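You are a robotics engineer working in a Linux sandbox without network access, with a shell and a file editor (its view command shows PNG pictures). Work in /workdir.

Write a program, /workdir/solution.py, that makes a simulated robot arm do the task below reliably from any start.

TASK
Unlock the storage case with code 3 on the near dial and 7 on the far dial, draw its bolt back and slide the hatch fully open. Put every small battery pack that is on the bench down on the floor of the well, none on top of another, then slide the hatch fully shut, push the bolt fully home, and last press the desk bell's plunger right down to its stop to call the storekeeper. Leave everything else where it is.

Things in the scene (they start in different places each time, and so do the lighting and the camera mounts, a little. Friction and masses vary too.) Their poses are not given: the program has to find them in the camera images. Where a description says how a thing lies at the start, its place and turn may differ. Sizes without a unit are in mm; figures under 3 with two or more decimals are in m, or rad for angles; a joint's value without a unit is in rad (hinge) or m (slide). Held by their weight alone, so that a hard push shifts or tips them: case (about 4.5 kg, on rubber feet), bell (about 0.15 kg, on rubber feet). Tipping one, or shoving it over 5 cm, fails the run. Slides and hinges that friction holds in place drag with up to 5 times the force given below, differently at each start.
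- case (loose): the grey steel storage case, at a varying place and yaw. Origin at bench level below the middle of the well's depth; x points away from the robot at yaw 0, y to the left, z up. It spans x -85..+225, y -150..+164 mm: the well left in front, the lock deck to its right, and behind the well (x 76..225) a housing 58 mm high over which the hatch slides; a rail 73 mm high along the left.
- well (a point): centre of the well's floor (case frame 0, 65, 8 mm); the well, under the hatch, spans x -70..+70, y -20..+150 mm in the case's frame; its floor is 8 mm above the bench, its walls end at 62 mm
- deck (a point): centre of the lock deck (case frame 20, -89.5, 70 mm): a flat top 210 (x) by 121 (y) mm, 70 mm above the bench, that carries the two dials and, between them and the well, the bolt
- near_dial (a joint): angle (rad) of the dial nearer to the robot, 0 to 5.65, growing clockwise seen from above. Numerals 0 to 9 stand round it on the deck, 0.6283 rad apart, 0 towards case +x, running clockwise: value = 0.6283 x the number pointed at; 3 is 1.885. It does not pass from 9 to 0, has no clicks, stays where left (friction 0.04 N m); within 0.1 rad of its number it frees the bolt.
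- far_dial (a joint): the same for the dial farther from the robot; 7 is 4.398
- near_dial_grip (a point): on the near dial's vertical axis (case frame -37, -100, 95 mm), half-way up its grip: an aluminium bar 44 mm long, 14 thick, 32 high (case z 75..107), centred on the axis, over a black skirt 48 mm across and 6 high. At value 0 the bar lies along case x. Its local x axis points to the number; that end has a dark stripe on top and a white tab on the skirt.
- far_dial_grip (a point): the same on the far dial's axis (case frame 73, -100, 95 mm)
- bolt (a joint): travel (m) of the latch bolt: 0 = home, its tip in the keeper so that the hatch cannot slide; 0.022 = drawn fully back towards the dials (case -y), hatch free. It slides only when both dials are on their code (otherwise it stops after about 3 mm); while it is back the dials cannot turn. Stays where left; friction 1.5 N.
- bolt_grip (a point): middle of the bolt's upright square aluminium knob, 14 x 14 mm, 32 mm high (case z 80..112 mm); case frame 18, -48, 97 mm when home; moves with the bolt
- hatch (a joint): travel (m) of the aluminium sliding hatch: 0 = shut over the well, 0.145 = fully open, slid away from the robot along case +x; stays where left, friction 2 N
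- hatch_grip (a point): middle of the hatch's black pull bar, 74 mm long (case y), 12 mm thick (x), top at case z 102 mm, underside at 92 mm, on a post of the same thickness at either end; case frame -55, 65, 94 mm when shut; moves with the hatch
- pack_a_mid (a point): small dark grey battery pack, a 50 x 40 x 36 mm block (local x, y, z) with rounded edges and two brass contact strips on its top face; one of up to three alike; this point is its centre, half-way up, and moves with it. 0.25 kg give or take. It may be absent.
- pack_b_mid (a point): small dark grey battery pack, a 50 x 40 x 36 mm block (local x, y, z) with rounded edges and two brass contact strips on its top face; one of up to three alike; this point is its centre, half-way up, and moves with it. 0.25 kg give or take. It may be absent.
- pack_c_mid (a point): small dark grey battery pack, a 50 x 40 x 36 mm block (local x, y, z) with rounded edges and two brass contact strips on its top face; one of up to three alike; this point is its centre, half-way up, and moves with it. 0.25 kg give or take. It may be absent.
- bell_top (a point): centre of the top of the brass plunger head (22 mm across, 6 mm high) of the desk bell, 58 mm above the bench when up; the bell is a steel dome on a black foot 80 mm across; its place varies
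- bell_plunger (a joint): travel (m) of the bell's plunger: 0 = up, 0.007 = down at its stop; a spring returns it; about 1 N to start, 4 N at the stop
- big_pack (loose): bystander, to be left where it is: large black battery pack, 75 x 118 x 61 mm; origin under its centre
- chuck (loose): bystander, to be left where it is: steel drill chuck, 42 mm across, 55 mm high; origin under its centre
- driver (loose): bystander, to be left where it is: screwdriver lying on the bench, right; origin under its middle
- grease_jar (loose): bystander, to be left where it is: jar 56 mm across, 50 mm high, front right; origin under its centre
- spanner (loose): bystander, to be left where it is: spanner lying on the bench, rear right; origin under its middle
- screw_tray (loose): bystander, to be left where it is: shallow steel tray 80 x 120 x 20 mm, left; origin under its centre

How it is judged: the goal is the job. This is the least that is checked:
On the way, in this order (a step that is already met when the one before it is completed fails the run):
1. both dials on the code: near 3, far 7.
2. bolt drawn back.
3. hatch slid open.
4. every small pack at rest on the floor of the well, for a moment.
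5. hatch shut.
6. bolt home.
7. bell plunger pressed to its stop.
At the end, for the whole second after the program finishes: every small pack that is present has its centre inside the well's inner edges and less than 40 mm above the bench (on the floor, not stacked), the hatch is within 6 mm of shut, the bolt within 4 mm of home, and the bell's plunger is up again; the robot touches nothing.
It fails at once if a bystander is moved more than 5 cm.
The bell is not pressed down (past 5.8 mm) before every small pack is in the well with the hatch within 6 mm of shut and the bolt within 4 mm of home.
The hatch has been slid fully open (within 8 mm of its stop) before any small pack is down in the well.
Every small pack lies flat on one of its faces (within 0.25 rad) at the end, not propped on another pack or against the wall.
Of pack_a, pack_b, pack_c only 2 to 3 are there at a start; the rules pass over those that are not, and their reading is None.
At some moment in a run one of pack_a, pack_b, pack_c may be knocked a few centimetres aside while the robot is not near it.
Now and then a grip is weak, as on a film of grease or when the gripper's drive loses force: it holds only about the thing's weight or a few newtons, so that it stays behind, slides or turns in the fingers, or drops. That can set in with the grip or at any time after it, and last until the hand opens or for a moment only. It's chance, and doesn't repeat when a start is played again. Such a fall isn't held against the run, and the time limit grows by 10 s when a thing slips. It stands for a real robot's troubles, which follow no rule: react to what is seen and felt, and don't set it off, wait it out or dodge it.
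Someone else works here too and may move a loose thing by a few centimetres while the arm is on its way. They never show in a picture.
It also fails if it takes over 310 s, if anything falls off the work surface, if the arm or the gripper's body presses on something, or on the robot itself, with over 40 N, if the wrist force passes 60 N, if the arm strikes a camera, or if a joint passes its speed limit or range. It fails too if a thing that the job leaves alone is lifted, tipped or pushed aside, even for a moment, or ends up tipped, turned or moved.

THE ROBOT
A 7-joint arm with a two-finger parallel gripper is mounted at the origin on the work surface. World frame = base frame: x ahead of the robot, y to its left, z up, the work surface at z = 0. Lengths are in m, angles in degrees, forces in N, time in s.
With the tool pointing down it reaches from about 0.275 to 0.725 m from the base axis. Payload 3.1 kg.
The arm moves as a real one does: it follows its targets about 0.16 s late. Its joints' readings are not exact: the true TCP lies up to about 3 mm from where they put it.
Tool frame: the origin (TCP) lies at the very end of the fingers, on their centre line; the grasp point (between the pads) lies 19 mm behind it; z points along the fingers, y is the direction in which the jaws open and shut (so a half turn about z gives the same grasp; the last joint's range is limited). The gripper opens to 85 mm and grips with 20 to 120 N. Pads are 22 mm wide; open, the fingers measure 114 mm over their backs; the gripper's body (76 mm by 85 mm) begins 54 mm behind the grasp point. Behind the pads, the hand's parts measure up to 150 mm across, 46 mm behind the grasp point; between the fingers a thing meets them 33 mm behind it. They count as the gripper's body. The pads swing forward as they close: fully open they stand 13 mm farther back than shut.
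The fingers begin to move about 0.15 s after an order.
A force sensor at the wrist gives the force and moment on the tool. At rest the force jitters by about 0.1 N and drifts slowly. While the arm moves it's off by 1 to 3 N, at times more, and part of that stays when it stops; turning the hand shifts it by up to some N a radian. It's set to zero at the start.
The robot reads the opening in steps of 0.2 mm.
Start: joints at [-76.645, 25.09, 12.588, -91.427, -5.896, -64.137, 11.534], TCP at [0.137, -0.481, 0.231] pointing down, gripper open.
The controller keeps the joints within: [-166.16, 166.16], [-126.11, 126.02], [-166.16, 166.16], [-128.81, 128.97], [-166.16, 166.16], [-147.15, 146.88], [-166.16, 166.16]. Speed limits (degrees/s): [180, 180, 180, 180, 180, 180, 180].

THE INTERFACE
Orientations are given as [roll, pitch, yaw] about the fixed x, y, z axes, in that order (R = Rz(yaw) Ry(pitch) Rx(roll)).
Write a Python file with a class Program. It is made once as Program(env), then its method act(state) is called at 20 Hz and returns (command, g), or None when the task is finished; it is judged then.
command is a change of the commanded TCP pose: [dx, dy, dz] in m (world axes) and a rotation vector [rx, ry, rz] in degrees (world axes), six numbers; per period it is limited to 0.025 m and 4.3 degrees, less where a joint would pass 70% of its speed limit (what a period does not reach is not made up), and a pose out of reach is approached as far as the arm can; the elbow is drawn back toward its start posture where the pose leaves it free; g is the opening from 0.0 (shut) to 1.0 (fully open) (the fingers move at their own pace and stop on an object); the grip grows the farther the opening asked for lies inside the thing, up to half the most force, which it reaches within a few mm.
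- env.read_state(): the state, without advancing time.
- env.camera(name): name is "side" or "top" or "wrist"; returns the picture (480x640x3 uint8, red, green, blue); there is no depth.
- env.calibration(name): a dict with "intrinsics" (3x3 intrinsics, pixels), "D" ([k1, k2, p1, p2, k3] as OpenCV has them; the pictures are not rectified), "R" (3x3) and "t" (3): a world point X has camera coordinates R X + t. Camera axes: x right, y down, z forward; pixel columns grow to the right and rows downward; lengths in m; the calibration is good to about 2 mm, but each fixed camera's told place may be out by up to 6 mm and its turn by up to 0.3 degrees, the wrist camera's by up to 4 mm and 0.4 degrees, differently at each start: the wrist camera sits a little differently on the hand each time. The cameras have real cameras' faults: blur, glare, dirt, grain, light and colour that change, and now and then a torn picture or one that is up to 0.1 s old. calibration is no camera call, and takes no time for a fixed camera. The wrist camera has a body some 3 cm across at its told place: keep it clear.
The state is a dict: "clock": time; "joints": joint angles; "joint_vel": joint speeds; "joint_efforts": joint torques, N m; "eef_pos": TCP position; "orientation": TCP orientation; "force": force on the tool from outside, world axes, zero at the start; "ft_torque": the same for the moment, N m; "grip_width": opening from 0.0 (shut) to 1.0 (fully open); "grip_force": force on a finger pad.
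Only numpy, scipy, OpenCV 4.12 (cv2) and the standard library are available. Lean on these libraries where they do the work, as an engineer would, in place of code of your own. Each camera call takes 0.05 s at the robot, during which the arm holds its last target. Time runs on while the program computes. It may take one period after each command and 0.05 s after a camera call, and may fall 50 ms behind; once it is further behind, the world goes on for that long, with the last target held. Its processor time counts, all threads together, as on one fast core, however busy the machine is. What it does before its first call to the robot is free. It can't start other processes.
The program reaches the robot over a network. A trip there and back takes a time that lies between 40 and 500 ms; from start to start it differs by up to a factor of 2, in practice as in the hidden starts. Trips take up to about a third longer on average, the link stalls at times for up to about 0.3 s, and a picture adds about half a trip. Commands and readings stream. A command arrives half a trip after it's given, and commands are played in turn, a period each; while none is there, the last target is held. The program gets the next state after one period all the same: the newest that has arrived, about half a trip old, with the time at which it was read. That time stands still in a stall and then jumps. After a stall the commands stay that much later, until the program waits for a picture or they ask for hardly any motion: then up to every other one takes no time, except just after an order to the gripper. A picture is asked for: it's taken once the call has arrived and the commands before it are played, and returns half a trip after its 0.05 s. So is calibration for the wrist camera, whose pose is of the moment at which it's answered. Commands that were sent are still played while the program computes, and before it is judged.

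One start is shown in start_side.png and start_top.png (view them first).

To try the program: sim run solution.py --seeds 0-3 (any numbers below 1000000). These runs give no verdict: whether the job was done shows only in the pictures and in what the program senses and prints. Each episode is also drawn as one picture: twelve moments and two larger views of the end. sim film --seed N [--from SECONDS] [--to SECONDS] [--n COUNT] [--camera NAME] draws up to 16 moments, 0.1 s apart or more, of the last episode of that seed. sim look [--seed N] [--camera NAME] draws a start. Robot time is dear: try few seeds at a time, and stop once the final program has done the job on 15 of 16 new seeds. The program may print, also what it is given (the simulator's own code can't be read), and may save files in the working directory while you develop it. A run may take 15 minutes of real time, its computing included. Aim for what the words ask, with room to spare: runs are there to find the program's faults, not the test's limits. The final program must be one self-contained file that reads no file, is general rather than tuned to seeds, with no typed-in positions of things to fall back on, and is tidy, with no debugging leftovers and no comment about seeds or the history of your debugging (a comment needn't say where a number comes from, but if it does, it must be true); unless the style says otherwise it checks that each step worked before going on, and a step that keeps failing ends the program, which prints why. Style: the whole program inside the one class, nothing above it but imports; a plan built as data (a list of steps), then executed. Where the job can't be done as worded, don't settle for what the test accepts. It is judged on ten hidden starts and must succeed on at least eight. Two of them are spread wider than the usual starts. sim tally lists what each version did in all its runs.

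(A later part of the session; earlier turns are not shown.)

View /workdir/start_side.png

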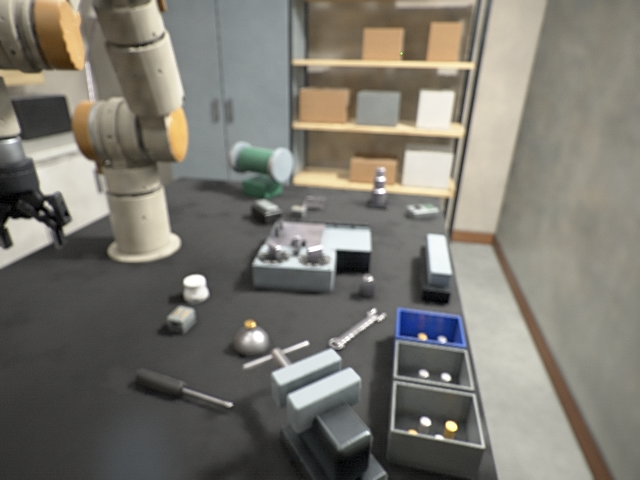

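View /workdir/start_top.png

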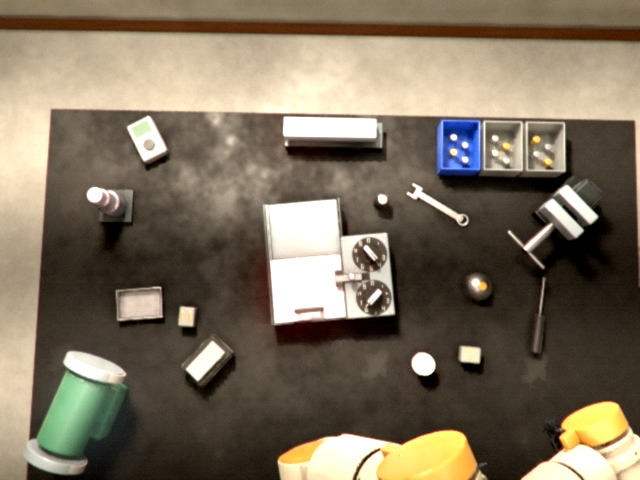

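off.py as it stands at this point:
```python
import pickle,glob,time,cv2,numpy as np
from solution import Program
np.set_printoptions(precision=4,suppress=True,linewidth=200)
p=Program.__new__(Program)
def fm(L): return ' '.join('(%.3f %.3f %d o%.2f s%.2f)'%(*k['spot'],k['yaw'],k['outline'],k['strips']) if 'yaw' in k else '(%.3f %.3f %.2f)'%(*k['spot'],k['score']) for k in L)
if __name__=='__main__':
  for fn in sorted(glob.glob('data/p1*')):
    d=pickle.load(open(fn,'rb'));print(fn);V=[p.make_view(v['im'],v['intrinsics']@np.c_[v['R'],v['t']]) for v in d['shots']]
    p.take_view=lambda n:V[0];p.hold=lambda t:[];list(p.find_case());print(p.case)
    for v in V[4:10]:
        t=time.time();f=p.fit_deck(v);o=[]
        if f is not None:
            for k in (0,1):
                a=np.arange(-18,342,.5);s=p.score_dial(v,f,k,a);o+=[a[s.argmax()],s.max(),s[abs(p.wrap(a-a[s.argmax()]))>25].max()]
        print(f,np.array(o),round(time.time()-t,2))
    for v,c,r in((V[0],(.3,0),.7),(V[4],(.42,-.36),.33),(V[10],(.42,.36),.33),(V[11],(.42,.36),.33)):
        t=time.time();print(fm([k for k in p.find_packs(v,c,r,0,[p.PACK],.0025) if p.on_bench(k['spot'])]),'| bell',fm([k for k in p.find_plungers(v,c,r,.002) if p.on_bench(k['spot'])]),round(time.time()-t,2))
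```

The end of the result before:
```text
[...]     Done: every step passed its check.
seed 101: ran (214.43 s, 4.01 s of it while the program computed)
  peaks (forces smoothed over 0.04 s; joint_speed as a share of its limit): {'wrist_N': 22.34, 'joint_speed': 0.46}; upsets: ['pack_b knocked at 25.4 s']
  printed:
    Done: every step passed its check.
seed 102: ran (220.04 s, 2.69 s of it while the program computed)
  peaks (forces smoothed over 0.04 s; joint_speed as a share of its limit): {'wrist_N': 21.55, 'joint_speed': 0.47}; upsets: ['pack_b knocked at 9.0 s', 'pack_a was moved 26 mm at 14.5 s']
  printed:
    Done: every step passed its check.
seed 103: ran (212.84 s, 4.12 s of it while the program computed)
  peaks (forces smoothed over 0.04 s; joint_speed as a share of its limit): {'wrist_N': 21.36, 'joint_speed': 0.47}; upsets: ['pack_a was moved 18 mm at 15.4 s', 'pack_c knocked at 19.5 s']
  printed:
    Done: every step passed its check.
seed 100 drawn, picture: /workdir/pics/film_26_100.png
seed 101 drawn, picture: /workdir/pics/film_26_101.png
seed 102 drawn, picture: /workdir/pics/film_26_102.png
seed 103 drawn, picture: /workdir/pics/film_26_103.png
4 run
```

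```bash
cd /workdir; cat > ver.py <<'E'
import re,sys,subprocess,cv2,numpy as np
t=open(sys.argv[1]).read();rows=[]
for s,T in re.findall(r'seed (\d+): ran \(([\d.]+) s',t):
    T=float(T);end=cv2.imread(re.search(r'seed %s drawn, picture: (\S+)'%s,t)[1])[675:]
    o=subprocess.run(f'sim film --seed {s} --from {T-48:.1f} --to {T-44.5:.1f} --n 2 --camera wrist',shell=True,capture_output=True,text=True).stdout
    w=cv2.imread(re.search(r'(/\S+png)',o)[1]);w=cv2.resize(w,(int(w.shape[1]*375/w.shape[0]),375))[:,:1000];w=np.pad(w,((0,0),(0,1000-w.shape[1]),(0,0)))
    r=np.hstack([w,cv2.resize(end,(1000,375),interpolation=cv2.INTER_AREA)]);cv2.putText(r,s,(5,365),0,1,(0,255,0),2);rows.append(r)
cv2.imwrite(sys.argv[2],np.vstack(rows))
E
python3 ver.py f1.txt m.png; sim tally | tail -3
```

View /workdir/m.png

```text
version 13, dbg.py: 1 runs, on seeds 3; peak wrist force 22 N, highest fall 0 mm, largest shift of a thing to be left alone 0 mm
version 14, dbg.py: 1 runs, on seeds 27; peak wrist force 25 N, highest fall 1 mm, largest shift of a thing to be left alone 0 mm
version 15, solution.py as it stands: 4 runs, on seeds 100-103; peak wrist force 26 N, highest fall 0 mm, largest shift of a thing to be left alone 0 mm
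```

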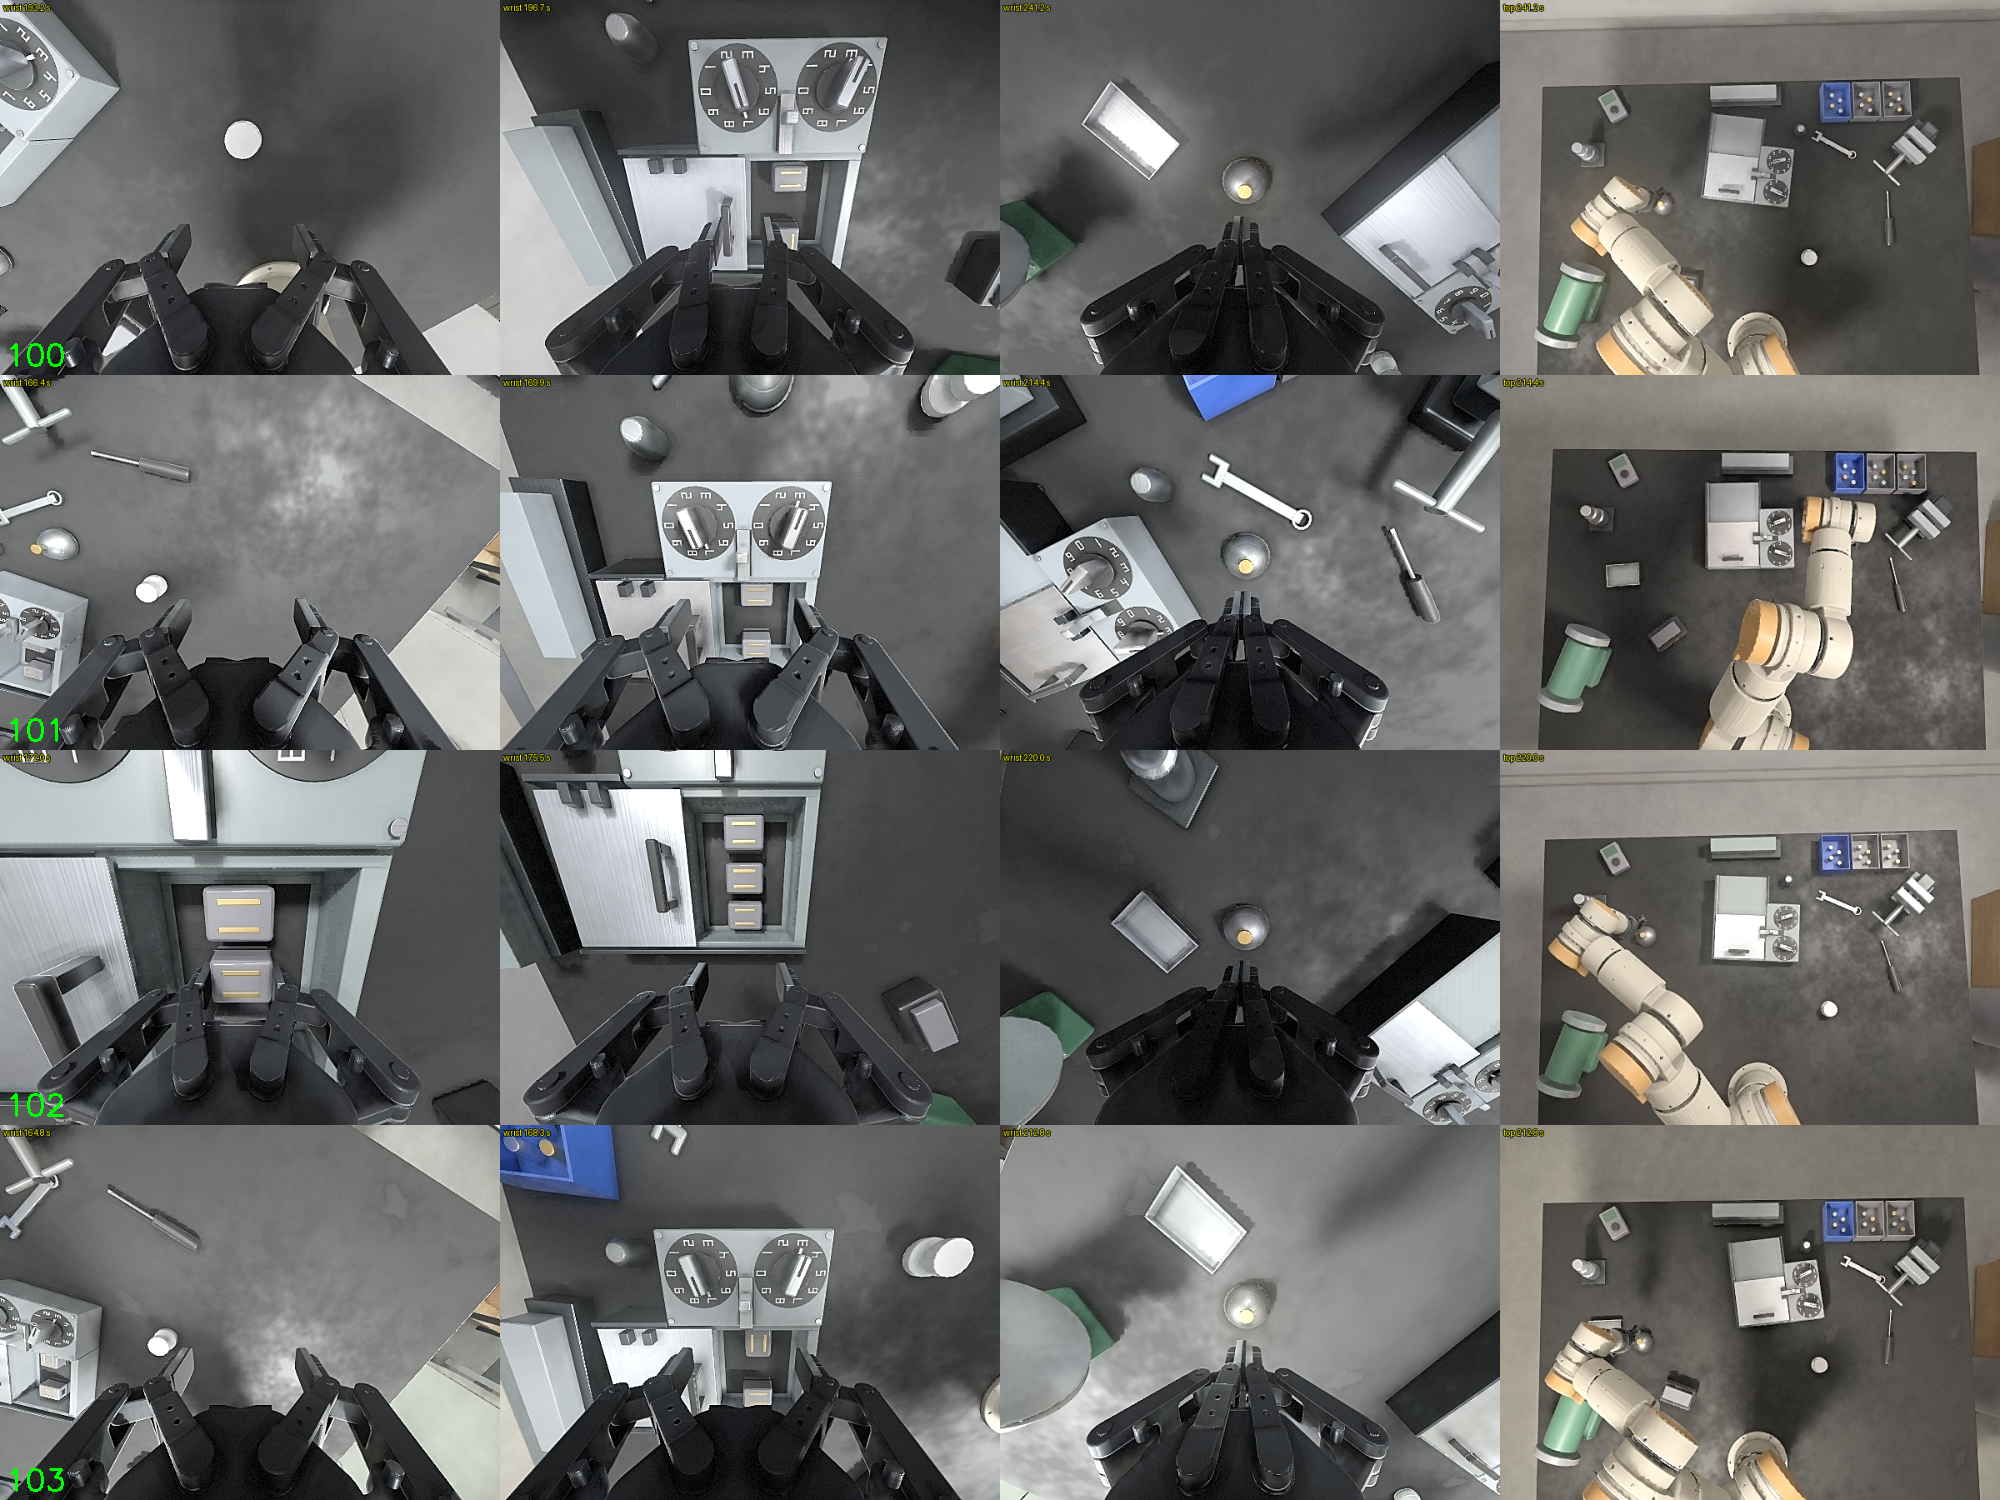

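```bash
cd /workdir; cat > off5.py <<'E'
from off import *
R=[]
for fn in sorted(glob.glob('data/s*.pkl')):
    V=pickle.load(open(fn,'rb'))['V']
    for k,w in enumerate(V):
        P=w['P'];c=-np.linalg.solve(P[:,:3],P[:,3])
        if c[2]>1 or c[2]<.27 or w['case'] is None: continue
        p.case=w['case'];v=p.make_view(w['im'],P)
        for fl in (.004,.04):
          for f in p.find_packs(v,c[:2],.2,fl,[p.PACK,*p.PACK_ON_SIDE],.002,least=.6):
            if p.on_bench(f['spot']) and f['strips']<.5:
                g=p.refine_pack(f);R.append((g['outline'],f['outline'],fl,f['size'][2],p.rectify(v,'grey',(*f['spot'],f['yaw']),fl+f['size'][2],.05,.0006)))
R.sort(key=lambda r:-r[0]);T=[]
for r in R[:120]:
    im=cv2.cvtColor(r[4].astype('u1'),8);cv2.putText(im,'%.2f %.2f %d %d'%(r[0],r[1],r[2]*1e3,r[3]*1e3),(2,14),0,.5,(0,0,255),2);T.append(im)
while len(T)%12:T.append(0*T[0])
cv2.imwrite('m.png',np.vstack([np.hstack(T[i:i+12]) for i in range(0,len(T),12)]));print(len(R))
E
python3 off5.py
```

View /workdir/m.png

```text
75
```

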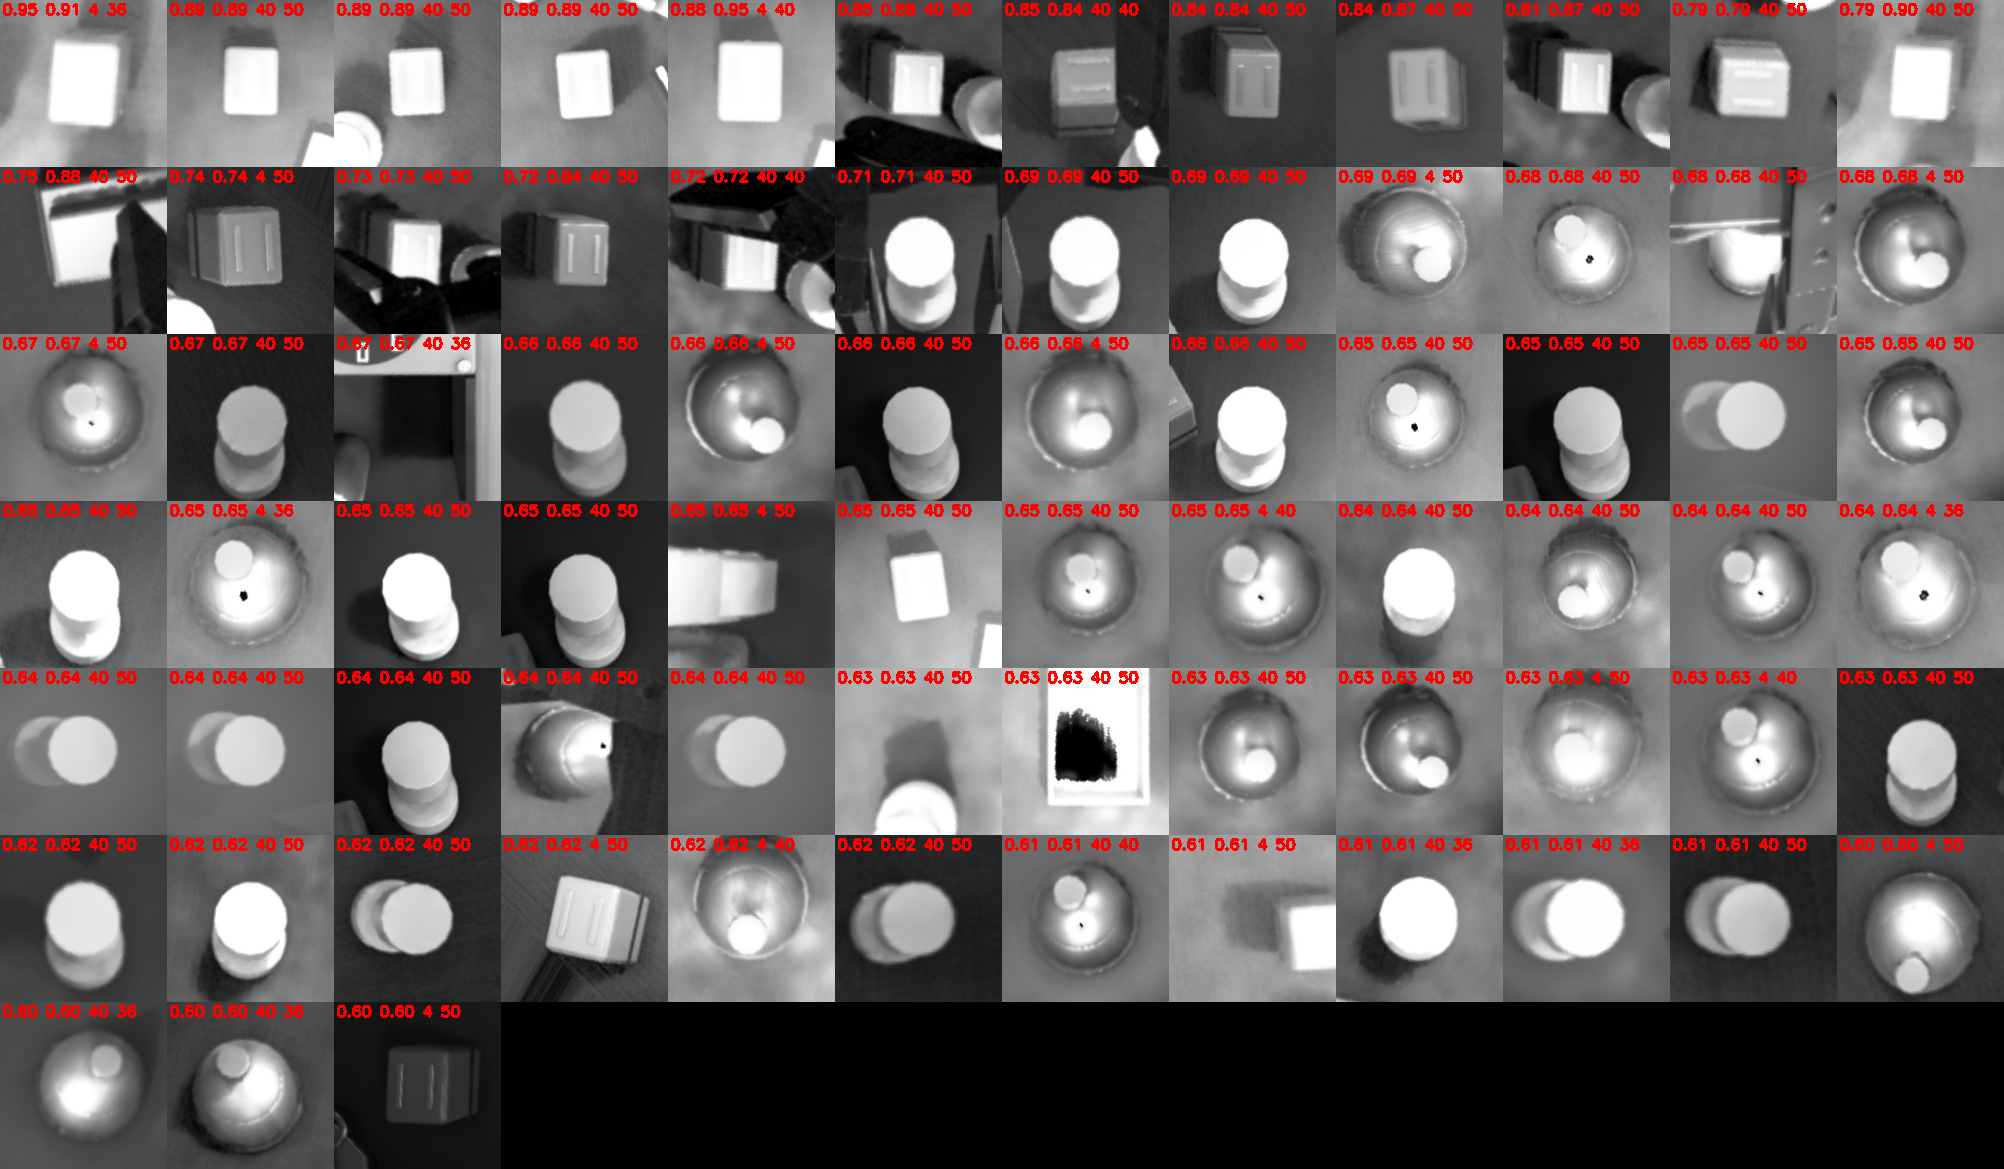

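```bash
cd /workdir; sim run solution.py --seeds 104-107 | tee f2.txt | grep -v drawn; python3 ver.py f2.txt m.png
```

View /workdir/m.png

```text
seed 104: ran (221.99 s, 2.52 s of it while the program computed)
  peaks (forces smoothed over 0.04 s; joint_speed as a share of its limit): {'wrist_N': 19.32, 'joint_speed': 0.46}; upsets: ['pack_a knocked at 24.3 s']
  printed:
    Done: every step passed its check.
seed 105: ran (231.05 s, 4.24 s of it while the program computed)
  peaks (forces smoothed over 0.04 s; joint_speed as a share of its limit): {'wrist_N': 20.59, 'joint_speed': 0.47}; upsets: ['pack_a knocked at 24.3 s', 'pack_a was moved 29 mm at 81.5 s']
  printed:
    Looking for the pack again: it slipped out of the fingers.
    Done: every step passed its check.
seed 106: ran (213.65 s, 4.21 s of it while the program computed)
  peaks (forces smoothed over 0.04 s; joint_speed as a share of its limit): {'wrist_N': 20.69, 'joint_speed': 0.46}; upsets: ['pack_b knocked at 37.7 s']
  printed:
    Done: every step passed its check.
seed 107: ran (220.35 s, 2.52 s of it while the program computed)
  peaks (forces smoothed over 0.04 s; joint_speed as a share of its limit): {'wrist_N': 21.66, 'joint_speed': 0.49}; upsets: ['pack_b knocked at 42.9 s']
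  printed:
    Done: every step passed its check.
4 run
```

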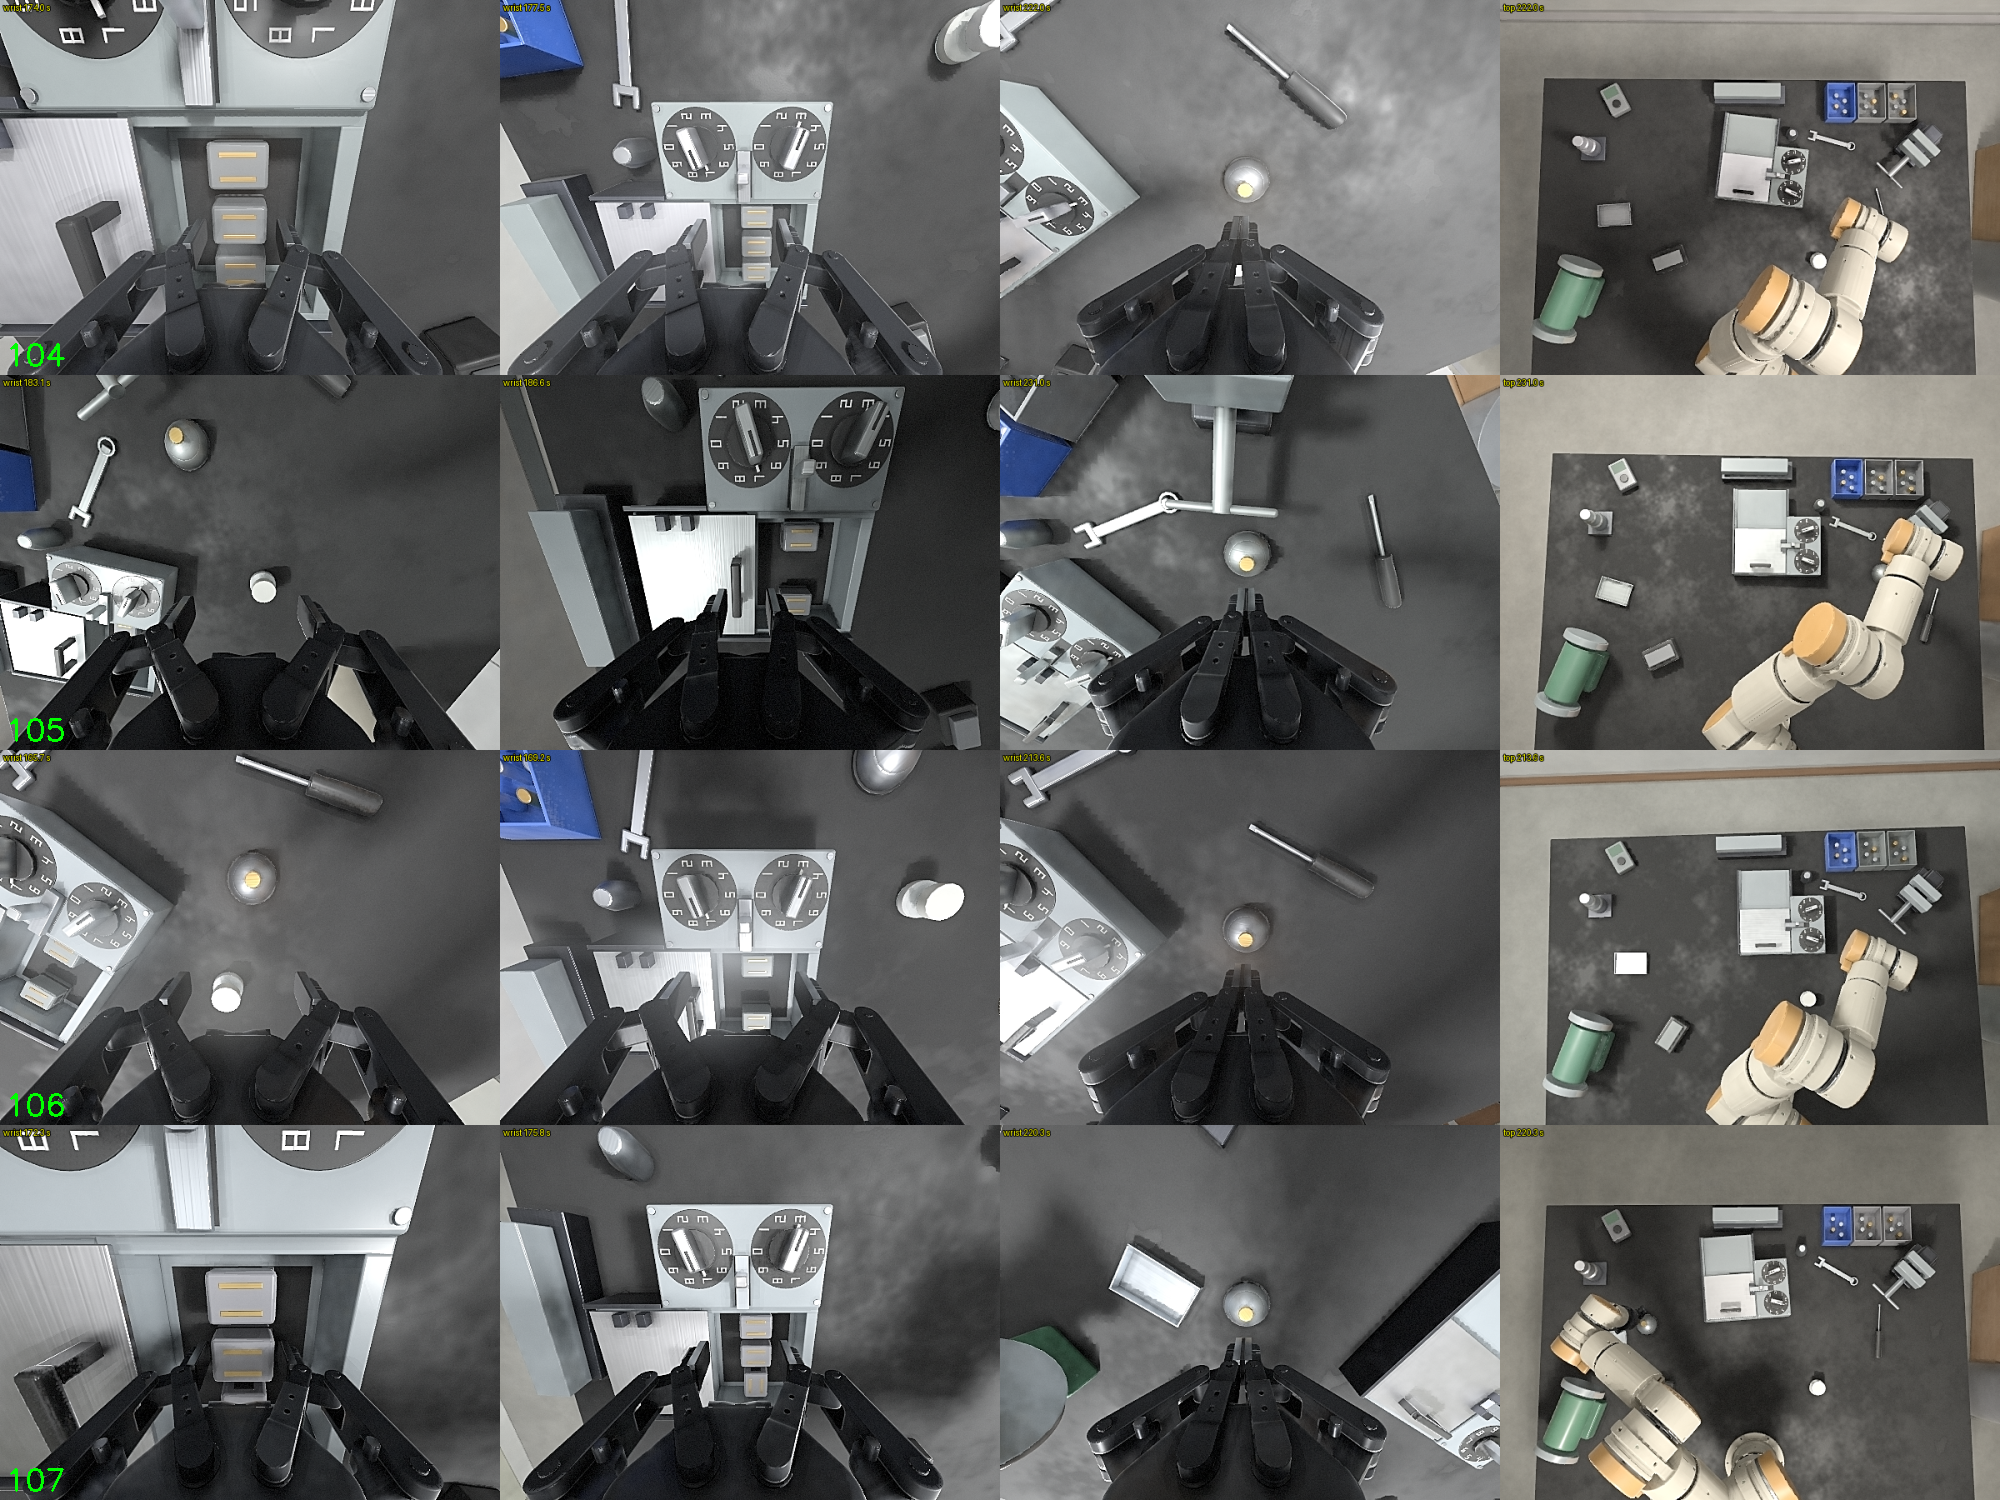

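```bash
cd /workdir; sim run solution.py --seeds 108-111 | tee f3.txt | grep -v drawn; python3 ver.py f3.txt m0.png; if [ $(grep -c "Done:" f3.txt) = 4 ]; then sim run solution.py --seeds 112-115 | tee f4.txt | grep -v drawn; python3 ver.py f4.txt m1.png; fi; sim tally | tail -1
```

View /workdir/m0.png

View /workdir/m1.png

```text
seed 108: ran (220.82 s, 4.02 s of it while the program computed)
  peaks (forces smoothed over 0.04 s; joint_speed as a share of its limit): {'wrist_N': 21.38, 'joint_speed': 0.46}; upsets: ['pack_a knocked at 45.1 s', 'pack_a was moved 27 mm at 68.1 s']
  printed:
    Done: every step passed its check.
seed 109: ran (217.44 s, 2.4 s of it while the program computed)
  peaks (forces smoothed over 0.04 s; joint_speed as a share of its limit): {'wrist_N': 21.67, 'joint_speed': 0.44}
  printed:
    Done: every step passed its check.
seed 110: ran (220.02 s, 4.06 s of it while the program computed)
  peaks (forces smoothed over 0.04 s; joint_speed as a share of its limit): {'wrist_N': 29.35, 'joint_speed': 0.46}; upsets: ['pack_c knocked at 40.8 s']
  printed:
    Done: every step passed its check.
seed 111: ran (229.8 s, 2.57 s of it while the program computed)
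  peaks (forces smoothed over 0.04 s; joint_speed as a share of its limit): {'wrist_N': 21.72, 'joint_speed': 0.46}; upsets: ['pack_a knocked at 10.7 s']
  printed:
    Done: every step passed its check.
4 run
seed 112: ran (224.16 s, 2.52 s of it while the program computed)
  peaks (forces smoothed over 0.04 s; joint_speed as a share of its limit): {'wrist_N': 21.6, 'joint_speed': 0.5}; upsets: ['pack_a knocked at 44.9 s']
  printed:
    Done: every step passed its check.
seed 113: ran (220.8 s, 2.32 s of it while the program computed)
  peaks (forces smoothed over 0.04 s; joint_speed as a share of its limit): {'wrist_N': 24.16, 'joint_speed': 0.46}
  printed:
    Done: every step passed its check.
seed 114: ran (227.27 s, 3.94 s of it while the program computed)
  peaks (forces smoothed over 0.04 s; joint_speed as a share of its limit): {'wrist_N': 24.0, 'joint_speed': 0.46}; upsets: ['pack_b knocked at 7.5 s']
  printed:
    Done: every step passed its check.
seed 115: ran (220.63 s, 2.47 s of it while the program computed)
  peaks (forces smoothed over 0.04 s; joint_speed as a share of its limit): {'wrist_N': 23.21, 'joint_speed': 0.46}; upsets: ['pack_a knocked at 28.5 s']
  printed:
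    Done: every step passed its check.
4 run
version 15, solution.py as it stands: 16 runs, on seeds 100-115; peak wrist force 29 N, highest fall 0 mm, largest shift of a thing to be left alone 0 mm
```

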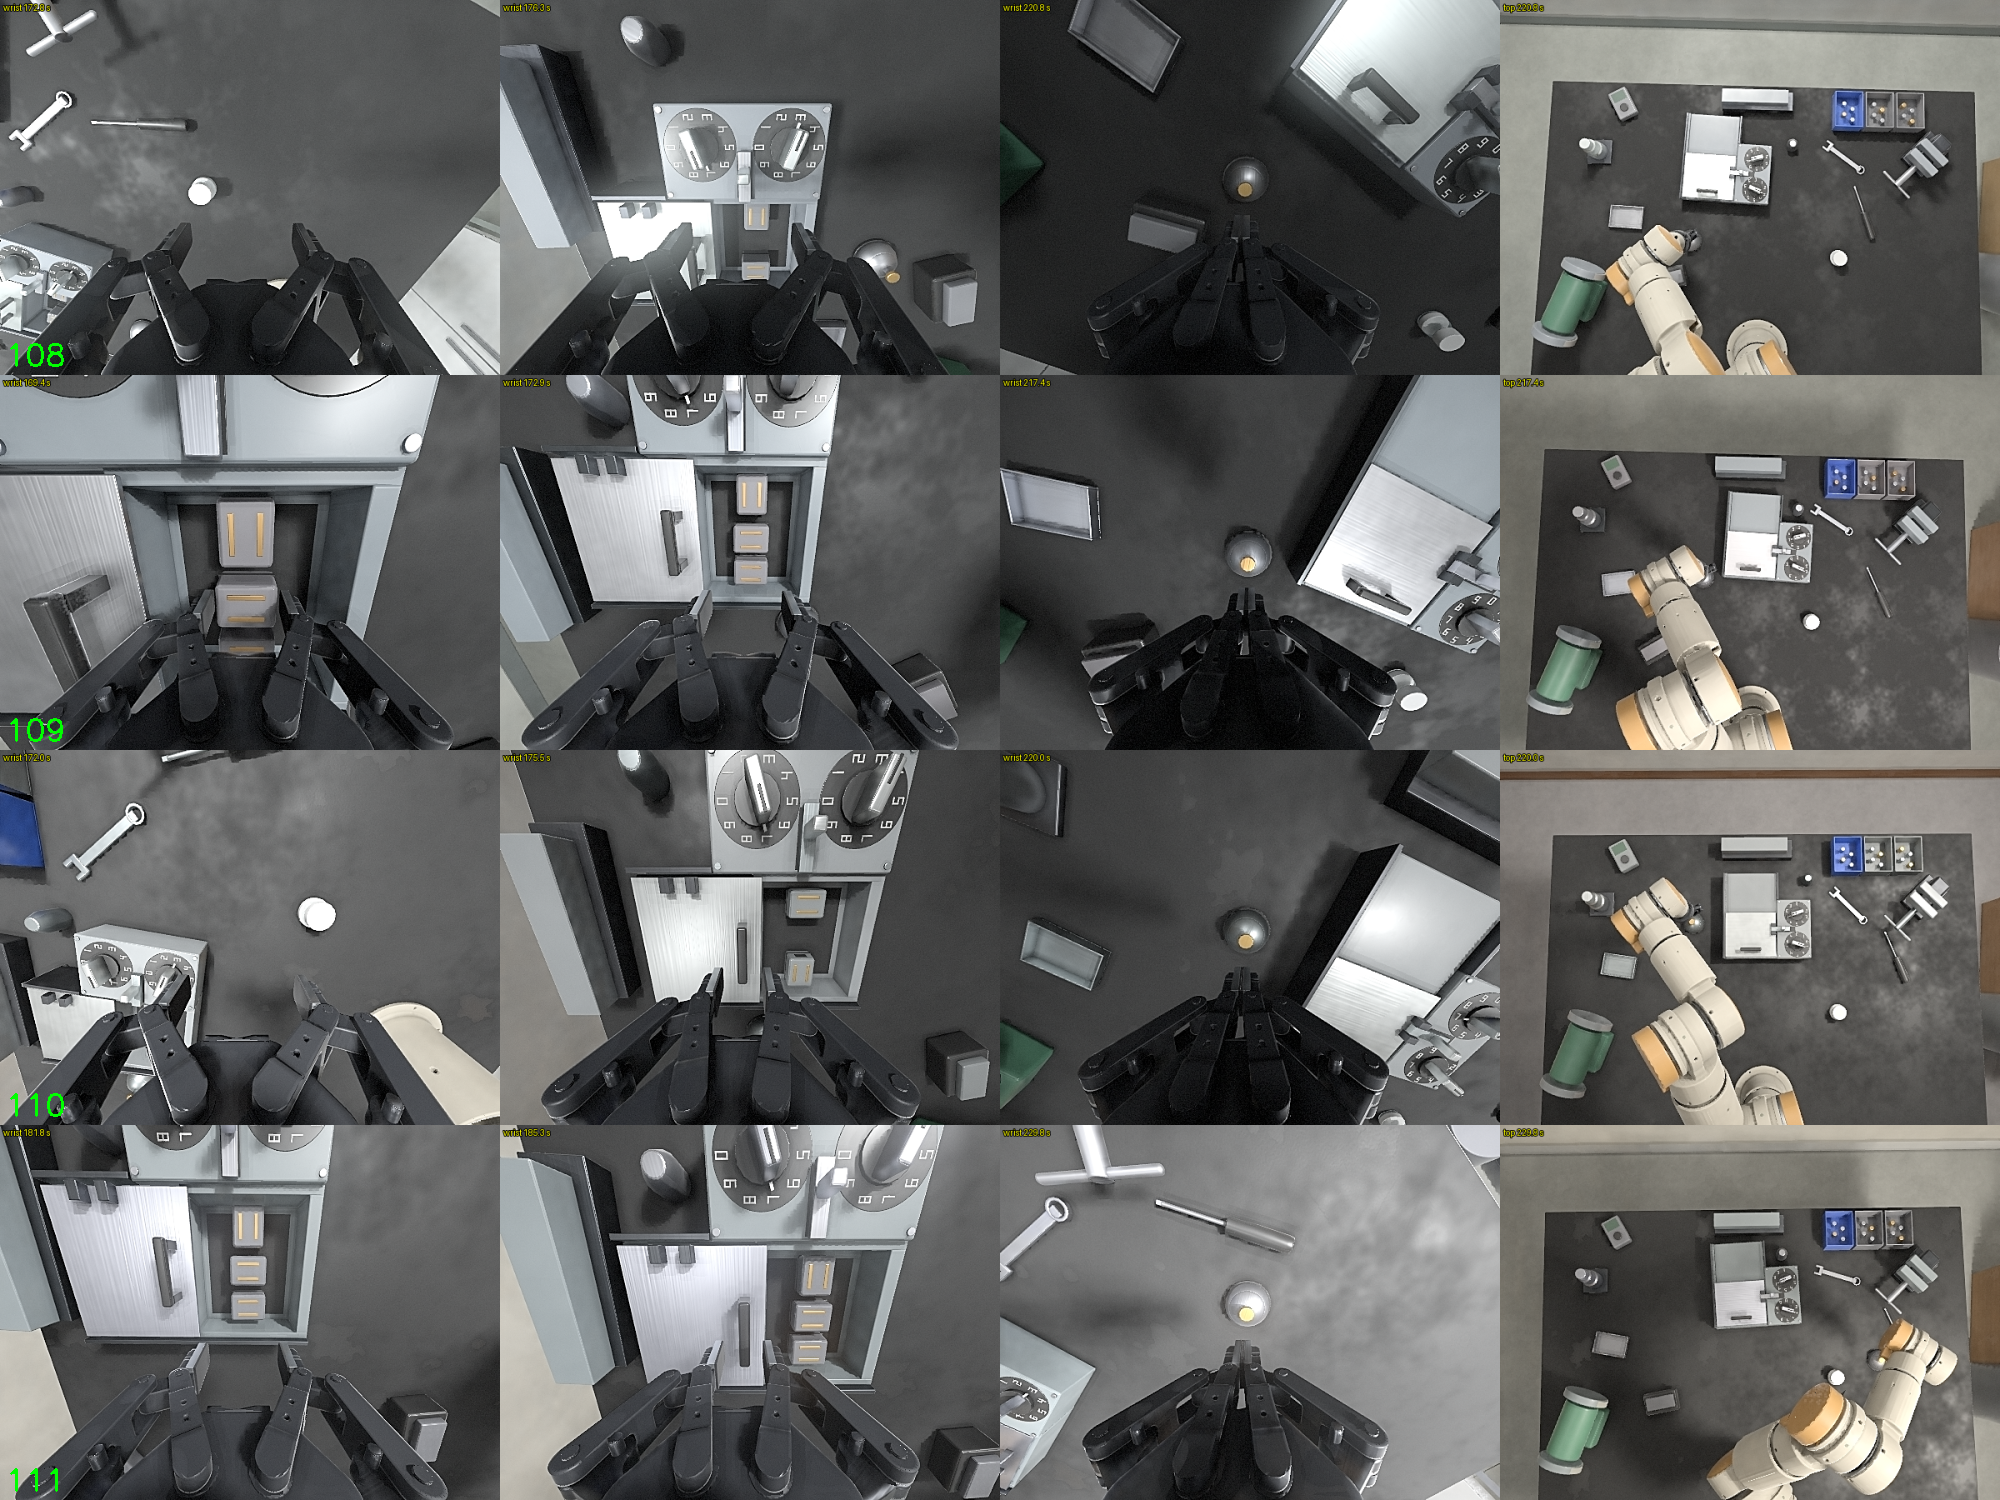

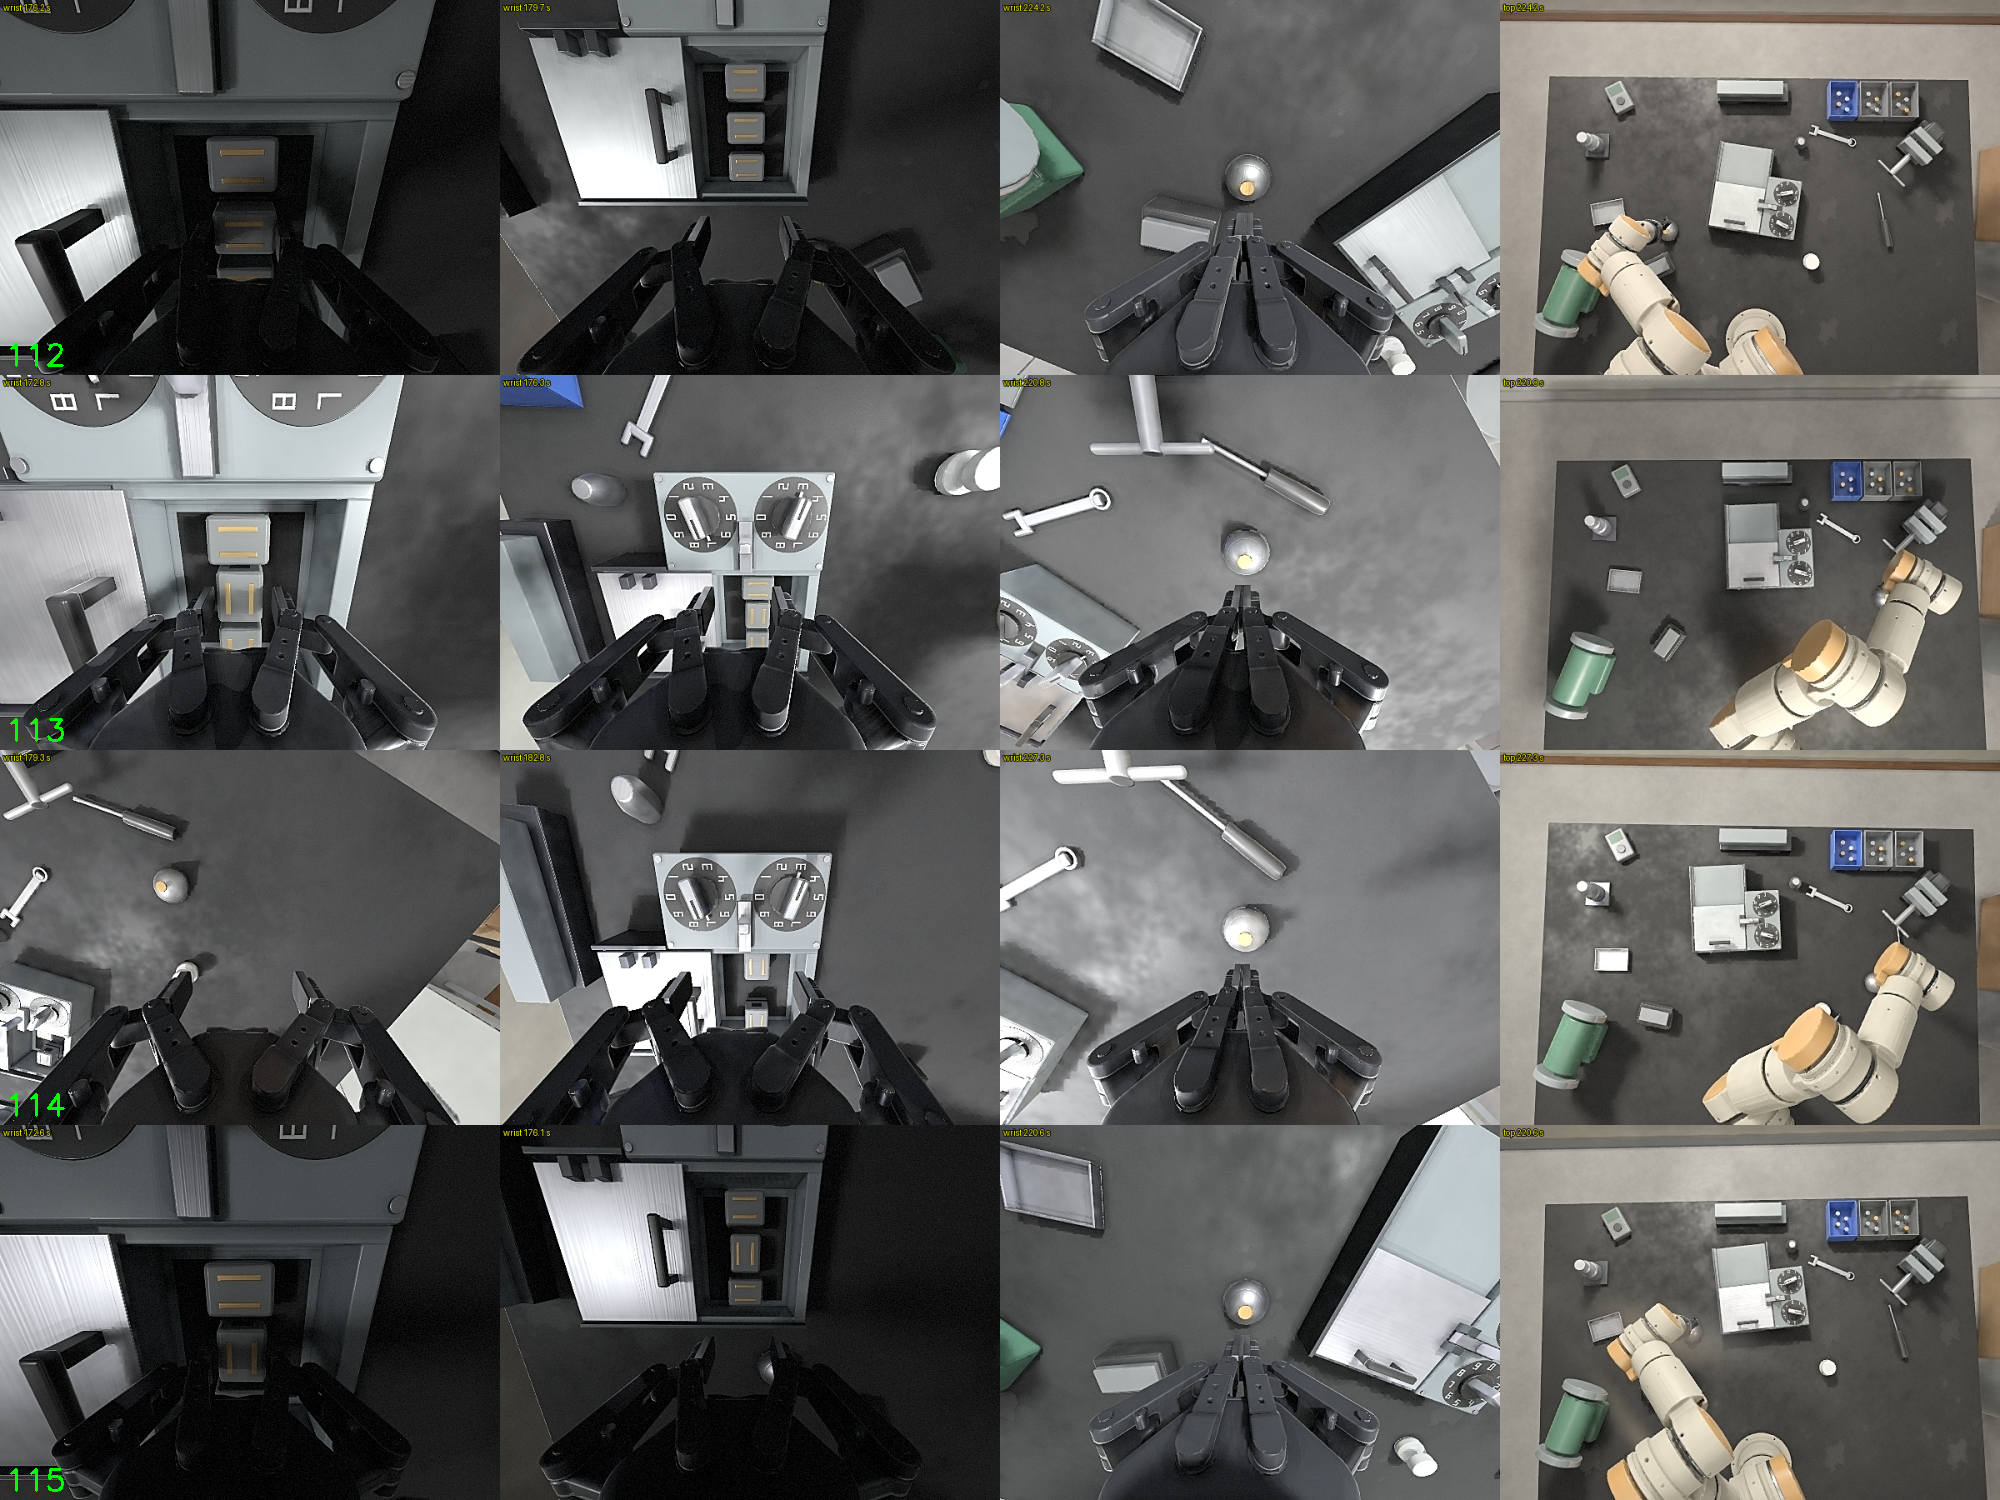

